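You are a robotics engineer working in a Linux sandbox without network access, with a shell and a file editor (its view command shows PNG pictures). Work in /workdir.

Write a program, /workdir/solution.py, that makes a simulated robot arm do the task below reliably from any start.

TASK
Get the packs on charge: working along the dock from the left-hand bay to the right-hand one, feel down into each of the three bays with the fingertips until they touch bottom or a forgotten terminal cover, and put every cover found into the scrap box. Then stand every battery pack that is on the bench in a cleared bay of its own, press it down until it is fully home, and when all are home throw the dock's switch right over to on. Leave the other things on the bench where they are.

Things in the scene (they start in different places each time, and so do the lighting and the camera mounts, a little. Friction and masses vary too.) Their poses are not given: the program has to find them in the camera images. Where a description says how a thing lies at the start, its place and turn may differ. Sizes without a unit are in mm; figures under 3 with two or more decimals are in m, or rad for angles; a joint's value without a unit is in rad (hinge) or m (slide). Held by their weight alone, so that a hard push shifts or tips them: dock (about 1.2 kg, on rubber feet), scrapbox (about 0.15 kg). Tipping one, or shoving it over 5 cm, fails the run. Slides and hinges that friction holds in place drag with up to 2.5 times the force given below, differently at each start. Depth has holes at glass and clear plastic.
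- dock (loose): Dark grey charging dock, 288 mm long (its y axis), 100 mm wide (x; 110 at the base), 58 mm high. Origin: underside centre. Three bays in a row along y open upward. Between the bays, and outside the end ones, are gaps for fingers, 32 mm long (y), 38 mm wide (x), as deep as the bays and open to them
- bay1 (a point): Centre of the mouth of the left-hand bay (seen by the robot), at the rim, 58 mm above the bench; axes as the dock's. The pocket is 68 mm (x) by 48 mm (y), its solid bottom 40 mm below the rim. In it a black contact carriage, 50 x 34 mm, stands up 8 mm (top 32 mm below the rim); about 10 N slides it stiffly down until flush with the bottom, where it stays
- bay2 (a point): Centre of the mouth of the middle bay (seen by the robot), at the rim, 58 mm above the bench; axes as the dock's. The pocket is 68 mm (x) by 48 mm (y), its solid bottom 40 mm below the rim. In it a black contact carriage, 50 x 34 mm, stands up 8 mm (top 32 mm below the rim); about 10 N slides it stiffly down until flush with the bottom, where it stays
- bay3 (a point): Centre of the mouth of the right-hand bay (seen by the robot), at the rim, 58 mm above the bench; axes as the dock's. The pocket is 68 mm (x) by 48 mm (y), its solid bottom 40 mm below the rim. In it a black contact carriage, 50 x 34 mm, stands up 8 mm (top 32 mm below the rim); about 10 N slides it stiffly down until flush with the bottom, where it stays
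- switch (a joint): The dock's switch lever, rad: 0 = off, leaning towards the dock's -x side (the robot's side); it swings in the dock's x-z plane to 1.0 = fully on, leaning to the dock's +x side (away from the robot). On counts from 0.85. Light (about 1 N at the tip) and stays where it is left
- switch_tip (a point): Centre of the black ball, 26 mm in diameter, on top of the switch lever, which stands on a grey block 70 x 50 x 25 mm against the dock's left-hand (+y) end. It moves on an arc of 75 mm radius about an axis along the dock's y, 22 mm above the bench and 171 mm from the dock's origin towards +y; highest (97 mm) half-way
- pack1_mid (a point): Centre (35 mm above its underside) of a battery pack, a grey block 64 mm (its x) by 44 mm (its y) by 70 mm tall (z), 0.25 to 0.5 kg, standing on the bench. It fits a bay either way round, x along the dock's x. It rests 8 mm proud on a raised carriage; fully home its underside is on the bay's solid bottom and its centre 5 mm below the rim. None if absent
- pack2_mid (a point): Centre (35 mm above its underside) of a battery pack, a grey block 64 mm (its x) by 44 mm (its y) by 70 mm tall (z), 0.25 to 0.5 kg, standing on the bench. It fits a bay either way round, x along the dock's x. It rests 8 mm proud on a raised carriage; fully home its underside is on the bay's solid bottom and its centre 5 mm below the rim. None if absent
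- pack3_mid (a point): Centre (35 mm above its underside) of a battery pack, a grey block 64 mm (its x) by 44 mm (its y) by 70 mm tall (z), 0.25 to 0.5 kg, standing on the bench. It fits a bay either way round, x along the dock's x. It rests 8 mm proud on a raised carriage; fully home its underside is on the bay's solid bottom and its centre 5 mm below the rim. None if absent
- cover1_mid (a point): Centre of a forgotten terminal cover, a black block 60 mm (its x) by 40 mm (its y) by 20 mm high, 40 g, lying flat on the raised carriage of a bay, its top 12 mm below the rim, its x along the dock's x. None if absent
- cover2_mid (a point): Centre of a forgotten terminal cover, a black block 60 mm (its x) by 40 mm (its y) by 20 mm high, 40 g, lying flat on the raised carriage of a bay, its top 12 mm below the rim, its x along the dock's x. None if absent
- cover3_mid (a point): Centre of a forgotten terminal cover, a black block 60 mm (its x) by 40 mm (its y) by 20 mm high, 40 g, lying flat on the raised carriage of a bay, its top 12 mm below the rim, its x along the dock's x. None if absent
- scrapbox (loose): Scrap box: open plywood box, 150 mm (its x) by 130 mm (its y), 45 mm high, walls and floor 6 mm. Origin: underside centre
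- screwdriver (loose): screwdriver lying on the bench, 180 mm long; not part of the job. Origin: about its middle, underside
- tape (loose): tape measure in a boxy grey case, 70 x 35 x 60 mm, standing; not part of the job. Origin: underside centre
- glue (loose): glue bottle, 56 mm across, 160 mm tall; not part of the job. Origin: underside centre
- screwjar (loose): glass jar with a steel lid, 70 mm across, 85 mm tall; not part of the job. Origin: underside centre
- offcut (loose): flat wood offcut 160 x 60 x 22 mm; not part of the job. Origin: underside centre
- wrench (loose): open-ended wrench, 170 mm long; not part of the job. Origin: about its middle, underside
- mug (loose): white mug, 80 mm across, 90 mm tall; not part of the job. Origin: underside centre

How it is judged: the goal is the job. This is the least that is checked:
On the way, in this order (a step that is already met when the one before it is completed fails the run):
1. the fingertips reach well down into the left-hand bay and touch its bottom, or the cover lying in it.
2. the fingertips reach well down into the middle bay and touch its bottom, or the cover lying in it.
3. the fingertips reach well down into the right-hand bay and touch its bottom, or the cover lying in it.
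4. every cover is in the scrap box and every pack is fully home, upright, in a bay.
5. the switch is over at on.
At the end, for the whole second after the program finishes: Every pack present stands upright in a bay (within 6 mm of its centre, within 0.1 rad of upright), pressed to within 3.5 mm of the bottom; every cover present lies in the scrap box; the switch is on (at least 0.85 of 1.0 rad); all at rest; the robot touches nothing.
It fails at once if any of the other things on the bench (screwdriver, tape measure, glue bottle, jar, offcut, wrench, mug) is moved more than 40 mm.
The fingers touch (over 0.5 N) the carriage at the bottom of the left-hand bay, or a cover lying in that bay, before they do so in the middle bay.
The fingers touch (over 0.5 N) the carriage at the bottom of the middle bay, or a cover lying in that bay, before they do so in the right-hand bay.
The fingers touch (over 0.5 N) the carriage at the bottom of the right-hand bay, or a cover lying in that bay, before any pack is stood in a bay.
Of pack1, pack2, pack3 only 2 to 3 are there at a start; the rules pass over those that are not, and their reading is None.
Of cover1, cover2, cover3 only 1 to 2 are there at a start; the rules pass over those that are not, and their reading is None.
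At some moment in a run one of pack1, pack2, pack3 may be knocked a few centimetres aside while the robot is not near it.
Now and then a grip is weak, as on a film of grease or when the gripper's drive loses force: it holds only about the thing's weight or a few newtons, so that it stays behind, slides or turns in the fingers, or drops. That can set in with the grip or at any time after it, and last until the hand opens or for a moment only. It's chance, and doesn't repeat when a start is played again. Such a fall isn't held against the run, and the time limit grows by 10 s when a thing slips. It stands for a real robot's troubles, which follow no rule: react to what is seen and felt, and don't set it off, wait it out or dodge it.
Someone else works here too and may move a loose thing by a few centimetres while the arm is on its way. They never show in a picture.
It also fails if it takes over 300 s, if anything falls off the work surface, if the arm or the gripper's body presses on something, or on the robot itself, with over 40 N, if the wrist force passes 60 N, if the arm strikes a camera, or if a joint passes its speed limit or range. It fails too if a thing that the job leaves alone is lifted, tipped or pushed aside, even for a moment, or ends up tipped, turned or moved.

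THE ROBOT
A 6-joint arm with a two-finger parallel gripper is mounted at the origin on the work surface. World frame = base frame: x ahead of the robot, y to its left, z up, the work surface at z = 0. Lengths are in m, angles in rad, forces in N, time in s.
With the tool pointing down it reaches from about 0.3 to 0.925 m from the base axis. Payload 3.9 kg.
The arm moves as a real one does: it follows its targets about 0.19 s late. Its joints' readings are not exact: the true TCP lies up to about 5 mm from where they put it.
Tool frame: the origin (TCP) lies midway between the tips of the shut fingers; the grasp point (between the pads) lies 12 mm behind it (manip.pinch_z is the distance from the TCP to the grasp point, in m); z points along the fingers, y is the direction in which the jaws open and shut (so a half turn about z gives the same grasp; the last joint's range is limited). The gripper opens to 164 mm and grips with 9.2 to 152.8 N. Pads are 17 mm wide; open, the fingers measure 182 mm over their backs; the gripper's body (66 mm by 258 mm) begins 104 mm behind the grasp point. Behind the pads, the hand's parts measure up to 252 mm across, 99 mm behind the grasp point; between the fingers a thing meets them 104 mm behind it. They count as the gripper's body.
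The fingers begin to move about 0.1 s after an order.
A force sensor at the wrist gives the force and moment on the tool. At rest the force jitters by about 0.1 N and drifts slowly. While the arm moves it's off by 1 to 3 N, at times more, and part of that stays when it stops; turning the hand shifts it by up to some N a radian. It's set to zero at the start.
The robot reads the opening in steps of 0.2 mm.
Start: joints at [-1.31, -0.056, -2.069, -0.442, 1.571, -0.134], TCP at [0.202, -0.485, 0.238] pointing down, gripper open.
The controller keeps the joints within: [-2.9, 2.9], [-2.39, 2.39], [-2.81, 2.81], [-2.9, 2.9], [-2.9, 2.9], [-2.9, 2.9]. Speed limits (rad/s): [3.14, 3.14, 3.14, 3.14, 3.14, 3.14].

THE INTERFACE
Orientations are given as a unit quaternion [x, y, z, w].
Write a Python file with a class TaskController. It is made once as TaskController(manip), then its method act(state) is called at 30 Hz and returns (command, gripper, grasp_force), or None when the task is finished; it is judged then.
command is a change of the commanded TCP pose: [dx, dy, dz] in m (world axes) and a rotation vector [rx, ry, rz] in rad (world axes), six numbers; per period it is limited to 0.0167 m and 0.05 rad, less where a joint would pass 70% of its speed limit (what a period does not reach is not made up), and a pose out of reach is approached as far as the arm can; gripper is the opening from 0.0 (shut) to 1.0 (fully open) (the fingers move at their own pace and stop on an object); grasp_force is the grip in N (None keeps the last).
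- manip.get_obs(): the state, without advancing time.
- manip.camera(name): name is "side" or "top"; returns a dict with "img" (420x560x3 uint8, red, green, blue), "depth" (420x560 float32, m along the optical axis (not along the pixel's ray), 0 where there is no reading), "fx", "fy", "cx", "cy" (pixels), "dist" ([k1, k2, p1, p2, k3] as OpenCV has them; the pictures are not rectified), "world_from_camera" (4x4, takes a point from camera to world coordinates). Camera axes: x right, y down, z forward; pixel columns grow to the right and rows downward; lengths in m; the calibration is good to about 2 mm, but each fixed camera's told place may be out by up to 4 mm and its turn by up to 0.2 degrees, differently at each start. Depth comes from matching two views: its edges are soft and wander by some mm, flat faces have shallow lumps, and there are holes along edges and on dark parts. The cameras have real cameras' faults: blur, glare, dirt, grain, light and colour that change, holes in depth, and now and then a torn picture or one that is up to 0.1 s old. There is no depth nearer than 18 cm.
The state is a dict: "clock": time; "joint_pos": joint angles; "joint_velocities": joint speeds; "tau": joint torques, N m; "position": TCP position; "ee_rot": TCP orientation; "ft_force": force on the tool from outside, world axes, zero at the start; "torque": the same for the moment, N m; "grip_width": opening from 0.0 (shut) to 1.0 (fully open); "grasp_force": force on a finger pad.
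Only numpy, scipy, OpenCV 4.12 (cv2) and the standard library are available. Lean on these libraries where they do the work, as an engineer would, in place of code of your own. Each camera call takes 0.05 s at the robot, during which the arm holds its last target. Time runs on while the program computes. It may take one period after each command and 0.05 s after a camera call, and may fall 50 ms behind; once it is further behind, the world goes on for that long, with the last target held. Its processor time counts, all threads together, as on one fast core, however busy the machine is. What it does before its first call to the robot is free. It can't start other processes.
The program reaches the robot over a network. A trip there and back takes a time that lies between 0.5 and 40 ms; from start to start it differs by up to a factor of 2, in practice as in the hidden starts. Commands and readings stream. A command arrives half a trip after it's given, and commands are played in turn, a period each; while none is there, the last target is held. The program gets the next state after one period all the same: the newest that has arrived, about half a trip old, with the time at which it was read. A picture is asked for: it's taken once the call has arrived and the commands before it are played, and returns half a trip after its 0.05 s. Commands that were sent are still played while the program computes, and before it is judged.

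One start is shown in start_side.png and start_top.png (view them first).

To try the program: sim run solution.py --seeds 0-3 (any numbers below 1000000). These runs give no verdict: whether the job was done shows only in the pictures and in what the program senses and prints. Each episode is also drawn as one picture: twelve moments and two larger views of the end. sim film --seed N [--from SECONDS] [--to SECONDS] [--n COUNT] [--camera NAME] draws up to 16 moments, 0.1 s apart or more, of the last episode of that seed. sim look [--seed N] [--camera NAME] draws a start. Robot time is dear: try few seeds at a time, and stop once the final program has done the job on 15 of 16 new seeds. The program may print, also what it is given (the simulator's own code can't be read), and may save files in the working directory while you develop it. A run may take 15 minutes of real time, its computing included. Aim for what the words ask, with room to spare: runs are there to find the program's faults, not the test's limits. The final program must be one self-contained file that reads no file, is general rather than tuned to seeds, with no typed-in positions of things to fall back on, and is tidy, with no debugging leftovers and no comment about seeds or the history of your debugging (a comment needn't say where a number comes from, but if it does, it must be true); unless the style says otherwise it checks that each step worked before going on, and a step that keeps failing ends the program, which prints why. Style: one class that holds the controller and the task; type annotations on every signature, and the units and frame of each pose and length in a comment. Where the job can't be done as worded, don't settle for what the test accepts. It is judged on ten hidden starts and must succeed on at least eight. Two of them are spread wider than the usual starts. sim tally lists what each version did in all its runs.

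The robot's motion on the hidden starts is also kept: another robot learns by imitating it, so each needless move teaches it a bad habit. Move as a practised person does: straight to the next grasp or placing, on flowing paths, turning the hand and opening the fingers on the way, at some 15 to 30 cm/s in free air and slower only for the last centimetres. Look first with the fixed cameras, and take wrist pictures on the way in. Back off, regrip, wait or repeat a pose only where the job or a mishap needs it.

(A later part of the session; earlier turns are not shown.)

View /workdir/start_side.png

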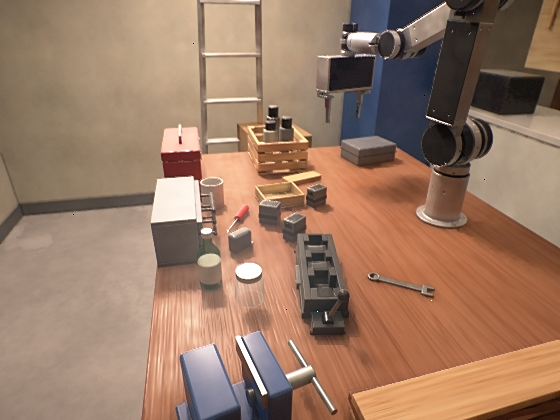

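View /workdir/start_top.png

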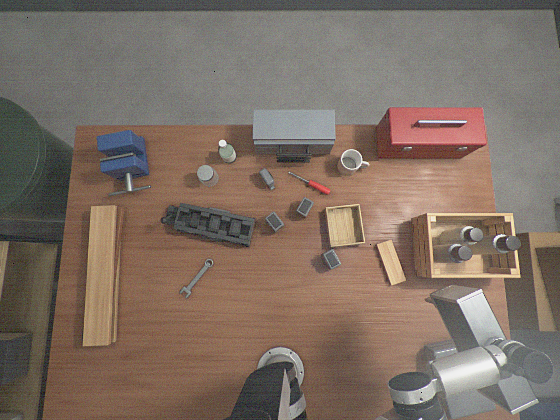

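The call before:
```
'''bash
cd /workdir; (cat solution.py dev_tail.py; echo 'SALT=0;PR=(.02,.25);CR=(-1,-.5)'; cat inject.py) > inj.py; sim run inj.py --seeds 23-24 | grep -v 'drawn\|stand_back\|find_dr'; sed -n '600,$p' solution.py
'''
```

```text
seed 23: ran (65.13 s, 0.5 s of it while the program computed)
  peaks (forces smoothed over 0.04 s; joint_speed as a share of its limit): {'wrist_N': 27.63, 'joint_speed': 0.42}; upsets: ['pack1 was moved 27 mm at 2.2 s', 'pack3 knocked at 36.3 s']
  printed:
    key 453_269 [False, False, True] 3
      5.3 relocate 1 True [21.4 16.6  0.   6.5]
     15.8- 16.2 _insert False tcp [  20.3 -451.6   75.7] w 31.3 bias [-0.3  2.8  3. ]
     20.7 INJECT pack
     18.2- 21.0 _insert False tcp [ -1.8  76.5 128.9] w 38.1 bias [-0.3  2.8  3. ]
       lie [ -0.1 128.2  80.2] up [ -1.3 100.    2. ] x [100.    1.3  -0. ]
     30.0- 34.4 _set_down  tcp [183.6   0.5  47. ] w 70.5 bias [-0.3  2.8  3. ]
     23.5- 34.4 _stand_up  tcp [183.6   0.5  47. ] w 70.5 bias [-0.3  2.8  3. ]
     36.9 relocate 15 True [-0.7 13.5  0.  -0.2]
     36.9 relocate 1 True [ -30.7  -52.     0.  -114.6]
       lie [186.9 -13.5  35.5] up [-7.4 -5.4 99.6] x [-99.7   3.8  -7.2]
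     21.0- 36.9 _recover_pack [ 632.8  239.4    0.  3168. ] tcp [ 203.6 -307.5  162.4] w 78.6 bias [-0.3  2.8  3. ]
    lever 0.988
    Done: covers scrapped, packs home, switch on.
seed 24: ran (78.67 s, 0.51 s of it while the program computed)
  peaks (forces smoothed over 0.04 s; joint_speed as a share of its limit): {'wrist_N': 28.18, 'joint_speed': 0.46}; upsets: ['pack1 was moved 35 mm at 2.7 s', 'pack1 knocked at 32.8 s']
  printed:
    key 410_268 [False, True, True] 2
      5.3 relocate 1 True [-31.4 -14.5   0.   14.1]
     23.8- 24.3 _insert False tcp [ 105.4 -397.9   74.2] w 34.7 bias [ 3.1 -2.7  2.9]
     28.1 INJECT pack
     26.3- 28.6 _insert False tcp [  4.8 -19.2 149.5] w 39.4 bias [ 3.1 -2.7  2.9]
       lie [  0.3 -79.6  80.3] up [-67.7 -20.9  70.6] x [-67.5  55.9 -48.1]
     38.6- 42.8 _set_down  tcp [194.4 -59.3  52.4] w 69.4 bias [ 3.1 -2.7  2.9]
     30.9- 42.8 _stand_up  tcp [194.4 -59.3  52.4] w 69.4 bias [ 3.1 -2.7  2.9]
       lie [183.1 -72.4  35.1] up [ 4.8  0.6 99.9] x [-85.6  51.6   3.8]
     28.6- 45.8 _recover_pack [ 595.3  199.3    0.  2598.4] tcp [ 196.1 -329.   167.2] w 77.5 bias [ 3.1 -2.7  2.9]
     48.5 relocate 1 True [ 12.4 -59.1   0.   33.1]
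     52.6- 57.0 _corner_in True tcp [  5.6  -0.4 101.2] w 43.7 bias [ 3.1 -2.5  2.9]
     61.7- 62.1 _insert False tcp [  63.5 -381.1   73.8] w 34.5 bias [ 3.1 -2.5  2.9]
     66.6- 71.4 _corner_in True tcp [  2.2 -81.1 102.1] w 43.7 bias [ 3.1 -3.1  2.9]
    lever 1.054
    Done: covers scrapped, packs home, switch on.
2 run
        """How to grip a block of this size (m) from above, the TCP height m above the bench."""
        points = self._obstacles()
        points = points[points[:, 2] > height - 0.004]
        points = points[np.any(np.abs(self._local(pose, points)[:, :2]) > size[:2] / 2 + 0.005, axis=1)]
        options = []
        for turn, width in ((0.0, size[1]), (np.pi / 2, size[0])):
            near = self._local(pose + [0, 0, 0, turn], points)
            in_dock = self._at(self.dock["pose"], 0, 0, BAY_BOTTOM + PACK_GRIP_HEIGHT, turn)
            cramped = size is PACK_SIZE and self._headroom(in_dock, points) > in_dock[2]
            for slide in (0.0, 0.01, -0.01):  # m along the gripped faces
                beside = np.abs(near[np.abs(near[:, 0] - slide) < PAD_HALF + 0.006, 1])
                room = beside.min(initial=1.0) - width / 2 - FINGER_THICKNESS  # m free beside a finger
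                target = self._at(pose + [0, 0, 0, turn], slide, 0, height - pose[2])
                cost = (0.3 * turn + 20 * abs(slide) + 150 * max(0.0, 0.016 - room)
                        + 10 * (cramped or self._headroom(target, points) > target[2]))
                options.append({"target": target, "turn": turn, "width": width, "room": room, "cost": cost,
                                "opening": width + 2 * np.clip(room / 2, 0.004, 0.015)})
        return min(options, key=lambda option: option["cost"])

    # ------------------------------------------------------------------ motion

    @staticmethod
    def _rz(yaw: float) -> Array:
        return np.array([[np.cos(yaw), -np.sin(yaw), 0], [np.sin(yaw), np.cos(yaw), 0], [0, 0, 1]])

    @staticmethod
    def _attitude(target: Array) -> Rotation:
        return Rotation.from_rotvec([target[3], target[4], 0]) * Rotation.from_rotvec([0, 0, target[5]])

    def _hand_axes(self) -> Array:
        """The hand's axes as the arm reads them, z pointing back from the fingertips."""
        return Rotation.from_quat(self.state["ee_rot"]).as_matrix() * [1, -1, -1]

    def _as_target(self, position: Array, axes: Array) -> Array:
        """The target with the TCP at the position (m, base frame) and the hand along the axes, or half turned."""
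        lean = Rotation.align_vectors([axes[:, 2]], [[0, 0, 1]])[0]
        x, y, _ = lean.inv().apply(axes[:, 0])
        yaw = np.arctan2(y, x) if self.target is None else self._nearest_yaw(np.arctan2(y, x), position)
        return np.r_[position, lean.as_rotvec()[:2], yaw]

    def _nearest_yaw(self, yaw: float, position: Array, symmetry: float = np.pi) -> float:
        """Of the hand's equivalent yaws at the position, the one that takes the least turning."""
        yaws = yaw + symmetry * np.arange(-5, 6)
        yaws = yaws[np.abs(yaws - np.arctan2(position[1], position[0])) < 2.4]  # the last joint's range
        return yaws[np.argmin(np.abs(yaws - self.target[5]))]

    def _local(self, pose: Array, points: Array) -> Array:
        """World points in the frame of the pose."""
        return (points - pose[:3]) @ self._rz(pose[3])

    def _tcp(self) -> Array:
        """The TCP's position in the world frame as the cameras see it."""
        return self.state["position"] - self.bias

    def _at(self, pose: Array, x: float, y: float, z: float, turn: float = 0.0, symmetry: float = np.pi) -> Array:
        """The target at (x, y, z) in the pose's frame, turned from it by turn, give or take symmetry."""
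        position = pose[:3] + self._rz(pose[3]) @ [x, y, z] + self.bias
        return np.r_[position, 0.0, 0.0, self._nearest_yaw(pose[3] + turn, position, symmetry)]

    def _bay_pose(self, bay: float, z: float) -> Array:
        """The pose of a thing that stands z m above the bench in the bay at dock-frame y = bay."""
        dock = self.dock["pose"]
        return np.r_[dock[:3] + self._rz(dock[3]) @ [0, bay, z], dock[3]]

    def _obstacles(self) -> Array:
        """World points on whatever stands on the bench, with the loaded packs and the lever."""
        points = self.scene[self.scene[..., 2] > 0.015]
        outline = np.array([[x, y, 0.0] for x in (-0.032, 0, 0.032) for y in (-0.022, 0.022)])
        extra = [outline + [0, bay, CARRIAGE_TOP + PACK_SIZE[2]] for bay in self.loaded]
        extra.append([[-0.036, LEVER_Y, 0.102]])
        pose = self.dock["pose"]
        return np.vstack([points, np.vstack(extra) @ self._rz(pose[3]).T + pose[:3]])

    def _headroom(self, target: Array, points: Array) -> float:
        """The lowest target height at which the gripper's body clears the world points."""
        points = points[points[:, 2] > BODY_UNDERSIDE - 0.01]
        near = np.abs(self._local(target[[0, 1, 2, 5]], points + self.bias)[:, :2])
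        under = points[np.all(near < BODY_HALF + 0.012, axis=1), 2]
        return under.max(initial=0.0) + 0.008 - BODY_UNDERSIDE + self.bias[2]

    def _route(self, legs: list[Leg], flow_on: bool = False) -> None:
        """Plan up, across and down into the legs, so that the hand and its load clear everything."""
        start, end = self.target, legs[0][0]
        points = self._obstacles()
        line = end[:2] - start[:2]
        along = np.clip((points[:, :2] - start[:2]) @ line / (line @ line + 1e-9), 0, 1)
        aside = np.linalg.norm(points[:, :2] - start[:2] - along[:, None] * line, axis=1)
        clear = points[aside < (0.06 if self.held or self._width() > 0.01 else 0.035), 2].max(initial=0.03)
        clear += self.drop + 0.006 + self.bias[2]
        points = points[aside < 0.16]
        clear = max(clear, end[2], *(self._headroom(start + s * (end - start), points) for s in np.linspace(0, 1, 14)))
        arch = min(0.03, 0.2 * np.linalg.norm(line))
        way = [(np.r_[end[:2], clear + arch, end[3:]], CRUISE), (np.r_[end[:2], clear, end[3:]], CRUISE)]
        if start[2] < clear:
            way = [(np.r_[start[:2], z, start[3:]], CRUISE) for z in (clear, clear + arch)] + way
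        self.free_height = clear - 0.01
        self._plan(way + legs, flow_on)

    def _plan(self, legs: Sequence[Leg], flow_on: bool = False) -> None:
        """Replace the path by one through the legs, with rounded corners and bounded acceleration.

        With flow_on it ends at speed, for the next move to take up.
        """
        scale = np.array([1, 1, 1, TURN_LENGTH, TURN_LENGTH, TURN_LENGTH])
        knots, limits = [self.target * scale], []
        for target, speed in legs:
            if np.linalg.norm(target * scale - knots[-1]) > 2e-4:
                knots.append(target * scale)
                limits.append(speed)
        self.path.clear()
        if not limits:
            return
        spans = np.diff(knots, axis=0)
        lengths = np.linalg.norm(spans, axis=1)
        units = spans / lengths[:, None]
        bends = np.r_[False, np.sum(units[:-1] * units[1:], axis=1) < 0.999, False]
        cuts = np.minimum(lengths / np.maximum(1, bends[:-1] * 1 + bends[1:]), 0.09)
        cuts = np.where(np.array(limits) < CRUISE, np.minimum(cuts, 0.012), cuts)  # slow legs are in tight places
        t = np.linspace(0, 1, 40)[:, None]
        pieces, caps = [], []
        for i, limit in enumerate(limits):
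            first, last = knots[i] + bends[i] * cuts[i] * units[i], knots[i + 1] - bends[i + 1] * cuts[i] * units[i]
            pieces.append(first + t * (last - first))
            caps.append(np.full(len(t), limit))
            if bends[i + 1]:
                onward = knots[i + 1] + cuts[i + 1] * units[i + 1]
                pieces.append((1 - t) ** 2 * last + 2 * t * (1 - t) * knots[i + 1] + t ** 2 * onward)
                caps.append(np.linspace(limit, limits[i + 1], len(t)))
        points, speeds = np.vstack(pieces), np.concatenate(caps)
        distinct = np.r_[True, np.linalg.norm(np.diff(points, axis=0), axis=1) > 1e-7]
        points, speeds = points[distinct], speeds[distinct]
        gaps = np.linalg.norm(np.diff(points, axis=0), axis=1)
        distance = np.r_[0, np.cumsum(gaps)]
        curvature = np.linalg.norm(np.diff(np.diff(points, axis=0) / gaps[:, None], axis=0), axis=1) / gaps[1:]
        speeds[1:-1] = np.minimum(speeds[1:-1], np.sqrt(1.5 * ACCELERATION / (curvature + 1e-6)))
        speeds[0] = np.clip(self.step * scale @ units[0] / PERIOD, 0, speeds[0])
        speeds[-1] *= flow_on
        ramp = 2 * ACCELERATION * distance
        squares = np.minimum.accumulate(speeds ** 2 - ramp) + ramp
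        squares = np.minimum.accumulate((squares + ramp)[::-1])[::-1] - ramp
        speeds = np.sqrt(np.maximum(squares, 1e-6))
        times = np.r_[0, np.cumsum(2 * gaps / (speeds[1:] + speeds[:-1]))]
        ticks = np.arange(PERIOD, times[-1] + PERIOD, PERIOD)
        self.path.extend(np.column_stack([np.interp(ticks, times, axis) for axis in points.T]) / scale)

    def _back_off(self, shift: Array, rest: Array) -> Script:
        """Come off a contact at once by a world shift (m); rest is the wrist force without the contact."""
        self.contact = self._tcp()
        self.path.clear()
        self.path.append(np.r_[self.state["position"] + shift, self.target[3:]])
        self.forces.extend([rest] * self.forces.maxlen)
        self.deaf_until = self.state["clock"] + 0.3
        while self.path:
            yield
        self.step[:] = 0

    def _finish(self, tolerance: float) -> Script:
        """Play the path, and wait (1 s at most) until the arm is within tolerance m of its end."""
        while self.path:
            yield
        for _ in range(30):
            if np.linalg.norm(self.state["position"] - self.target[:3]) < tolerance:
                return
            yield

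    def _guard(self, push: Sequence[float] = (0, 0, -1), limit: float = 4.0, settle: float = np.inf) -> Script:
        """Play the path, until the arm is within settle m of its end; return whether it is cut short.

        It is cut short when something resists the world direction push with limit N, or the load is lost.
        """
        waited = 0
        while self.path or (waited < 30 and np.linalg.norm(self.state["position"] - self.target[:3]) > settle):
            waited += not self.path
            rest = np.median(list(self.forces)[:-4], axis=0)
            change = self.forces[-1] - rest
            fast = np.linalg.norm(self.state["position"] - self.target[:3]) > 0.012  # the sensor is noisier then
            if self._lost():
                self.path.clear()
                return True
            if -change @ push > limit + 3.0 * fast or np.linalg.norm(change) > limit + 10.0:
                yield from self._back_off(-0.002 * np.asarray(push), rest)
                return True
            yield
        return False

    def _travel(self, legs: Callable[[], list[Leg]], goal: Thing, flow_on: bool = False,
                also: Optional[Callable[[Array], bool]] = None) -> Script:
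        """Set off for the legs, and return as the way down begins.

        A side picture on the way in re-aims them if the goal has moved, or if also(depth) says so.
        """
        goal["in_sight"] = True
        for _ in range(TRIES):
            way = legs()
            self._route(way, flow_on)
            end = way[0][0][:2]
            if goal is self.dock and np.linalg.norm(end - self.target[:2]) < 0.1:
                return
            while np.linalg.norm(end - self.target[:2]) > 0.03 and not self._lost():
                yield
            if self._lost():
                return
            depth = self._depth("side")
            seen, moved = self._check({"side": depth}, goal)
            if not moved:
                goal["in_sight"] = seen > 0.3 or goal["solid"] is not PACK
                if not goal["in_sight"] or (also is not None and also(depth)):
                    self._route(legs(), flow_on)
                return
            self.path.clear()
            yield
            views = {name: self._depth(name, 2) for name in ("top", "side")}
            if self._check(views, goal)[1] and not self._relocate(goal, views):
                yield from self._stand_back(goal["pose"])
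        raise RuntimeError("a thing is not where it was and cannot be found again")

    # ------------------------------------------------------------------ vision

    def _depth(self, name: str, count: int = 1) -> Array:
        """The median of count depth pictures, m; NaN where there is no reading. Keeps their grey image."""
        pictures = [self.manip.camera(name) for _ in range(count)]
        stack = np.sort([picture["depth"] for picture in pictures], axis=0)
        middle = np.minimum((count + (stack == 0).sum(axis=0)) // 2, count - 1)
< truncated lines 261-317 >
...leave)
        nearest = nearest.reshape(fine.shape[:2])
        hit = np.isfinite(nearest)
        behind = cv2.dilate(np.nan_to_num(seen), np.ones((9, 9)))
        behind = np.clip(behind, cv2.erode(np.where(hit, nearest, 9)[::2, ::2], np.ones((9, 9))), 2.0)
        model = np.where(hit, nearest, cv2.resize(behind, None, fx=2, fy=2))
        model, cover = (cv2.GaussianBlur(cv2.resize(layer, seen.shape[::-1], interpolation=cv2.INTER_AREA), (0, 0), 0.9)
                        for layer in (model, hit.astype(np.float32)))
        return {"model": model, "cover": cover, "seen": np.minimum(seen, 2.0), "rays": rays}

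    def _fit(self, views: dict[str, Array], solid: Array, pose: Array, free: Sequence[int] = (0, 1, 3)) -> Array:
        """Refine the free parts of a pose by robust Gauss-Newton steps on the depth pictures."""
        pose, free = pose.copy(), list(free)
        for _ in range(12):
            normal, pull = np.diag([1e4, 1e4, 1e4, 10.0]), np.zeros(4)
            for name, depth in views.items():
                view = self._render(name, depth, solid, pose)
                if view is None:
                    continue
                camera = self.cameras[name]
                use = (view["cover"] > 0.05) & np.isfinite(view["seen"])
                slope = np.stack(np.gradient(view["model"])[::-1], axis=-1)[use]  # m a pixel
                rays, distance = view["rays"][use], cv2.erode(view["model"], np.ones((5, 5)))[use]
                # Change of each pixel's depth for a world shift of the surface that it shows.
                across = slope * np.diag(camera["matrix"])[:2] / distance[:, None]
                along = view["cover"][use] + np.sum(across * (rays @ camera["turn"])[:, :2], axis=1)
                shift = np.c_[-across, along] @ camera["turn"].T
                lever = rays * distance[:, None] + camera["origin"] - pose[:3]
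                jacobian = np.c_[shift, lever[:, 0] * shift[:, 1] - lever[:, 1] * shift[:, 0]]
                error = (view["seen"] - view["model"])[use]
                variance = 0.004 ** 2 + 0.6 ** 2 * np.sum(slope ** 2, axis=1)  # depth noise and wandering edges
                weight = 1 / variance / (1 + error ** 2 / variance / 4) ** 2
                normal += jacobian.T @ (jacobian * weight[:, None])
                pull += jacobian.T @ (weight * error)
            change = np.linalg.solve(normal[np.ix_(free, free)], pull[free])
            pose[free] += change
            if np.abs(change[:2]).max() < 1.5e-4:
                break
        return pose

    def _sharpen(self, pose: Array) -> Array:
        """Refine a standing pack's pose on the panel on its top, whose edges are truer than those in depth."""
        run = np.linspace(-0.9, 0.9, 12)
        outline = np.array([point for s in (-1, 1) for t in run for point in ((s, t), (t, s))])
        outward = np.trunc(outline) * 0.002
        spots = np.vstack([outline * PACK_PANEL / 2 + side * outward for side in (1, -1)])
        spots = np.c_[spots, np.full(len(spots), PACK_SIZE[2])]
        steps = np.array([[0.001, 0, 0, 0], [0, 0.001, 0, 0], [0, 0, 0, 0.04]])

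        def dullness(move: Array) -> float:
            trial = pose + move @ steps
            light, dark = self._brightness("top", spots @ self._rz(trial[3]).T + trial[:3]).reshape(2, -1)
            return float(np.mean(dark - light))

        best = minimize(dullness, np.zeros(3), method="Nelder-Mead",
                        options={"initial_simplex": np.vstack([np.eye(3), -np.ones(3)]), "xatol": 0.1, "fatol": 0.1})
        return pose + best.x @ steps if np.abs(best.x).max() < 4.5 else pose

    def _search(self, views: dict[str, Array], thing: Thing, centre: Array, radius: float, yaws: Array,
                count: int = 1, taken: Sequence[Thing] = ()) -> list[tuple[Array, float]]:
        """Match the outline of the thing's top around a world point; return the best (pose, score) pairs."""
        half = int(radius / CELL)
        grid = np.array([[CELL, 0, centre[0] - half * CELL], [0, CELL, centre[1] - half * CELL], [0, 0, thing["level"]]])
        evidence = np.zeros((2 * half + 1, 2 * half + 1), np.float32)  # + a surface at that level, - free space
        for name, depth in views.items():
            camera = self.cameras[name]
            warp = camera["matrix"] @ camera["turn"].T @ (grid - np.outer(camera["origin"], [0, 0, 1]))
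            height = camera["rays"][..., 2] * depth + np.float32(camera["origin"][2] - thing["level"])
            height = cv2.warpPerspective(height, warp, evidence.shape, borderValue=np.nan,
                                         flags=cv2.INTER_NEAREST | cv2.WARP_INVERSE_MAP)
            vote = (np.abs(height) < thing["band"]).astype(np.float32) - (height < -thing["band"] - 0.008)
            evidence = np.where(evidence == 0, vote, evidence)
        top = thing["solid"][thing["solid"][:, 5] == thing["solid"][:, 5].max()]
        span = int(np.hypot(*top[:, 3:5].max(axis=0)) / CELL) + 4
        cells = np.stack(np.meshgrid(*[np.arange(-span, span + 1) * CELL] * 2), axis=-1)
        scores = []
        for yaw in yaws:
            x, y = np.moveaxis(cells @ self._rz(yaw)[:2, :2], -1, 0)
            outside = np.min([np.maximum.reduce([b[0] - x, x - b[3], b[1] - y, y - b[4]]) for b in top], axis=0)
            inner, ring = outside < 0, (outside > 0.005) & (outside < 0.014)
            kernel = (inner / inner.sum() - ring / ring.sum()).astype(np.float32)
            scores.append(cv2.filter2D(evidence, -1, kernel, borderType=cv2.BORDER_CONSTANT))
        score, best_yaw = np.max(scores, axis=0), np.argmax(scores, axis=0)
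        places = np.stack(np.meshgrid(*[np.arange(-half, half + 1) * CELL] * 2), axis=-1) + centre[:2]
        found, known = [], [other["pose"] for other in taken]
        for _ in range(count):
            for pose in known:
                score[np.linalg.norm(places - pose[:2], axis=-1) < 0.036] = -1
            cell = np.unravel_index(score.argmax(), score.shape)
            known = [np.r_[places[cell], 0.0, yaws[best_yaw[cell]]]]
            found.append((known[0], score[cell]))
        return found

    def _survey(self) -> list[bool]:
        """Find the dock, the box and the packs; return for each bay whether it seems to hold a cover."""
        half_turn = np.arange(-15, 15) * np.pi / 30
        self.dock = {"solid": DOCK, "level": RIM, "band": 0.007, "slack": 0.003}
        self.box = {"solid": BOX, "level": 0.038, "band": 0.013, "slack": 0.008}  # thin walls look lower
        pack = {"solid": PACK, "level": PACK_SIZE[2], "band": 0.005, "slack": 0.006}
        for _ in range(TRIES):
            top = {"top": self._depth("top", 3)}
            finds = []
            for thing, count in ((self.dock, 1), (self.box, 1), (pack, 3)):
                found = self._search(top, thing, WORK_CENTRE, WORK_RADIUS, half_turn, count)
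                finds.append([self._fit(top, thing["solid"], pose) for pose, score in found if score > MATCH])
            if finds[0] and finds[1] and len(finds[2]) >= 2:
                break
        else:
            raise RuntimeError("the dock, the scrap box and at least two packs are not all in view")
        self.dock["pose"], self.box["pose"] = finds[0][0], finds[1][0]
        self.packs = [dict(pack, pose=self._sharpen(pose)) for pose in finds[2]]
        points = self._points("top", top["top"])
        self.scene = np.full_like(points, np.nan)
        self._map(points)

        inside = self._local(self.dock["pose"], points.reshape(-1, 3))
        covers = [bool(np.median(inside[(np.abs(inside[:, 0]) < 0.018) & (np.abs(inside[:, 1] - bay) < 0.01), 2])
                       > (COVER_TOP + CARRIAGE_TOP) / 2) for bay in BAYS]
        contents = [[-0.030, bay - 0.020, 0, 0.030, bay + 0.020, COVER_TOP] if cover else
                    [-0.025, bay - 0.017, 0, 0.025, bay + 0.017, CARRIAGE_TOP] for bay, cover in zip(BAYS, covers)]
        solid = np.vstack([DOCK, contents])
        self.dock["pose"] = self._fit(top, solid, self.dock["pose"])
        from_side = self._fit({"side": self._depth("side", 2)}, solid, self.dock["pose"])
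        mismatch = (self.dock["pose"] - from_side)[:2]
        self.cameras["side"]["origin"][:2] += mismatch
        self.bias[:2] = -mismatch / 2  # until the hand is seen, trust both cameras alike
        self.dock["pose"][3] = (self.dock["pose"][3] + from_side[3]) / 2
        return covers

    def _robot_mask(self, points: Array) -> Array:
        """The top-camera pixels, given as world points, that show the robot or lie along its edges."""
        x, y, z = np.moveaxis(points, -1, 0)
        tcp = self._tcp()
        heading = tcp[:2] / np.linalg.norm(tcp[:2])
        arm = (z > 0.2) & (np.abs(x * heading[1] - y * heading[0]) < 0.2) & (x * heading[0] + y * heading[1] < np.linalg.norm(tcp[:2]) + 0.15)
        cos, sin = np.cos(self.target[5]), np.sin(self.target[5])
        dx, dy = x - np.float32(tcp[0]), y - np.float32(tcp[1])
        hand = (np.abs(dx * cos + dy * sin) < 0.05) & (np.abs(dy * cos - dx * sin) < 0.15) & (z > tcp[2] - 0.05)
        return cv2.dilate((arm | hand).astype(np.uint8), np.ones((9, 9))) > 0

    def _map(self, points: Array) -> None:
        """Enter the top camera's world points in the scene, where the robot does not hide it."""
        fresh = np.isfinite(points[..., 2]) & ~self._robot_mask(points)
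        np.copyto(self.scene, points, where=fresh[..., None])

    def _forget(self, pose: Array, size: Array) -> None:
        """Take a block of this size (m), which has left its place, out of the scene."""
        near = np.abs(self._local(pose, self.scene.reshape(-1, 3))[:, :2])
        self.scene.reshape(-1, 3)[np.all(near < size[:2] / 2 + 0.007, axis=1), 2] = pose[2]

    def _evidence(self, views: dict[str, Array], solid: Array, pose: Array) -> Array:
        """The largest shares of the solid that a picture shows to be there, and to be empty space."""
        shares = [(0.0, 0.0)]
        for name, depth in views.items():
            view = self._render(name, depth, solid, pose)
            if view is not None and view["cover"].max() > 0.9:
                there = np.abs(view["seen"] - view["model"]) < 0.01
                empty = view["seen"] > cv2.dilate(view["model"], np.ones((3, 3))) + 0.01
                shares.append([np.mean(mask[view["cover"] > 0.9]) for mask in (there, empty)])
        return np.max(shares, axis=0)

    def _check(self, views: dict[str, Array], thing: Thing) -> tuple[float, bool]:
        """The share of the thing that is seen in its place, and whether it has been moved."""
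        seen, missing = self._evidence(views, thing["solid"], thing["pose"])
        if missing > MOVED or seen < 0.1:
            return seen, bool(missing > MOVED)
        pose = self._fit(views, thing["solid"], thing["pose"])  # a small shift uncovers little
        shifted = np.linalg.norm(pose[:2] - thing["pose"][:2]) > thing["slack"]
        return seen, bool(shifted and self._evidence(views, thing["solid"], pose)[0] > max(seen, 0.5))

    def _review(self, depth: Array) -> None:
        """Bring the things' poses and the scene up to date with a depth picture from the top camera."""
        for thing in [self.dock, self.box] + self.packs:
            if self._check({"top": depth}, thing)[1]:
                views = {name: self._depth(name) for name in ("top", "side")}  # one picture may be torn
                depth = views["top"]
                if self._check(views, thing)[1]:
                    self._relocate(thing, views)
        self._map(self._points("top", depth))

    def _relocate(self, thing: Thing, views: dict[str, Array]) -> bool:
        """Find again a thing that is not where it was; return whether it is found."""
        old, solid = thing["pose"], thing["solid"]
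        radius = 0.1 + np.abs(solid[:, :2]).max()
        yaws = old[3] + (np.arange(-12, 12) * np.pi / 24 if solid is PACK else np.arange(-6, 7) * 0.08)
        others = [pack for pack in self.packs if pack is not thing and solid is PACK]
        (pose, _), = self._search(views, thing, old, radius, yaws, taken=others)
        from_top = self._evidence({"top": views["top"]}, solid, pose)[0] > 0.6
        if from_top:
            views = {"top": views["top"]}  # the truer of the two where it has a clear view
        pose = self._fit(views, solid, pose)
        seen, missing = self._evidence(views, solid, pose)
        if seen < 0.45 or missing > MOVED:
            return False
        if solid is PACK:
            self._forget(old, PACK_SIZE)
            pose = self._sharpen(pose) if from_top else pose
        thing["pose"] = pose
        return True

    def _sight_hand(self, name: str, depth: Array, doubt: float = 0.01) -> Array:
        """The hand's pose in a camera's picture; as the arm reads it, if the two differ by over doubt m."""
        axes = self._hand_axes()
        guess = np.r_[self._tcp(), np.arctan2(axes[1, 0], axes[0, 0])]
        pose = self._fit({name: depth}, HAND, guess, free=(0, 1, 2, 3))
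        return pose if np.linalg.norm(pose[:2] - guess[:2]) < doubt else guess

    def _slide(self, depth: Array, hold: Array) -> float:
        """How far (m) the held pack has slid down in the fingers, from a side picture; 0 if hardly at all."""
        views, hand = {"side": depth}, self._sight_hand("side", depth, doubt=0.04)
        pose = np.r_[hand[:3] + self._rz(hand[3]) @ hold[:3], hand[3] + hold[3]]
        trials = [pose - [0, 0, slide, 0] for slide in np.arange(0, 0.021, 0.004)]
        best = max(trials, key=lambda trial: self._evidence(views, PACK, trial) @ [1, -3])
        best = self._fit(views, PACK, best, free=(0, 1, 2))
        slide = pose[2] - best[2] - 0.002  # a held pack looks about 2 mm lower than it is
        return slide if 0.0025 < slide < 0.025 and self._evidence(views, PACK, best)[0] > 0.5 else 0.0

    def _calibrate(self) -> None:
        """Measure how far the arm's reading is from what the cameras see, with the hand in a bay."""
        views = {name: self._depth(name) for name in ("top", "side")}
        self.sightings.append(np.array([self.state["position"][:2] - self._sight_hand(name, depth)[:2]
                                        for name, depth in views.items()]))
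        self.bias[:2] = np.average(np.mean(self.sightings, axis=0), axis=0, weights=(0.4, 0.6))
        self._review(views["top"])

    def _lever_angle(self) -> Optional[float]:
        """The switch's angle, rad, from the side camera's view of its ball; None if that is not seen."""
        points = self._local(self.dock["pose"], self._points("side", self._depth("side")).reshape(-1, 3))
        x, y, z = (points - [0, LEVER_Y, LEVER_Z]).T
        ball = (np.hypot(np.hypot(x, z) - LEVER_LENGTH, y) < BALL_RADIUS + 0.003) & (z > 0.05)
        return 0.5 + float(np.median(np.arctan2(x[ball], z[ball]))) if ball.sum() > 25 else None
```

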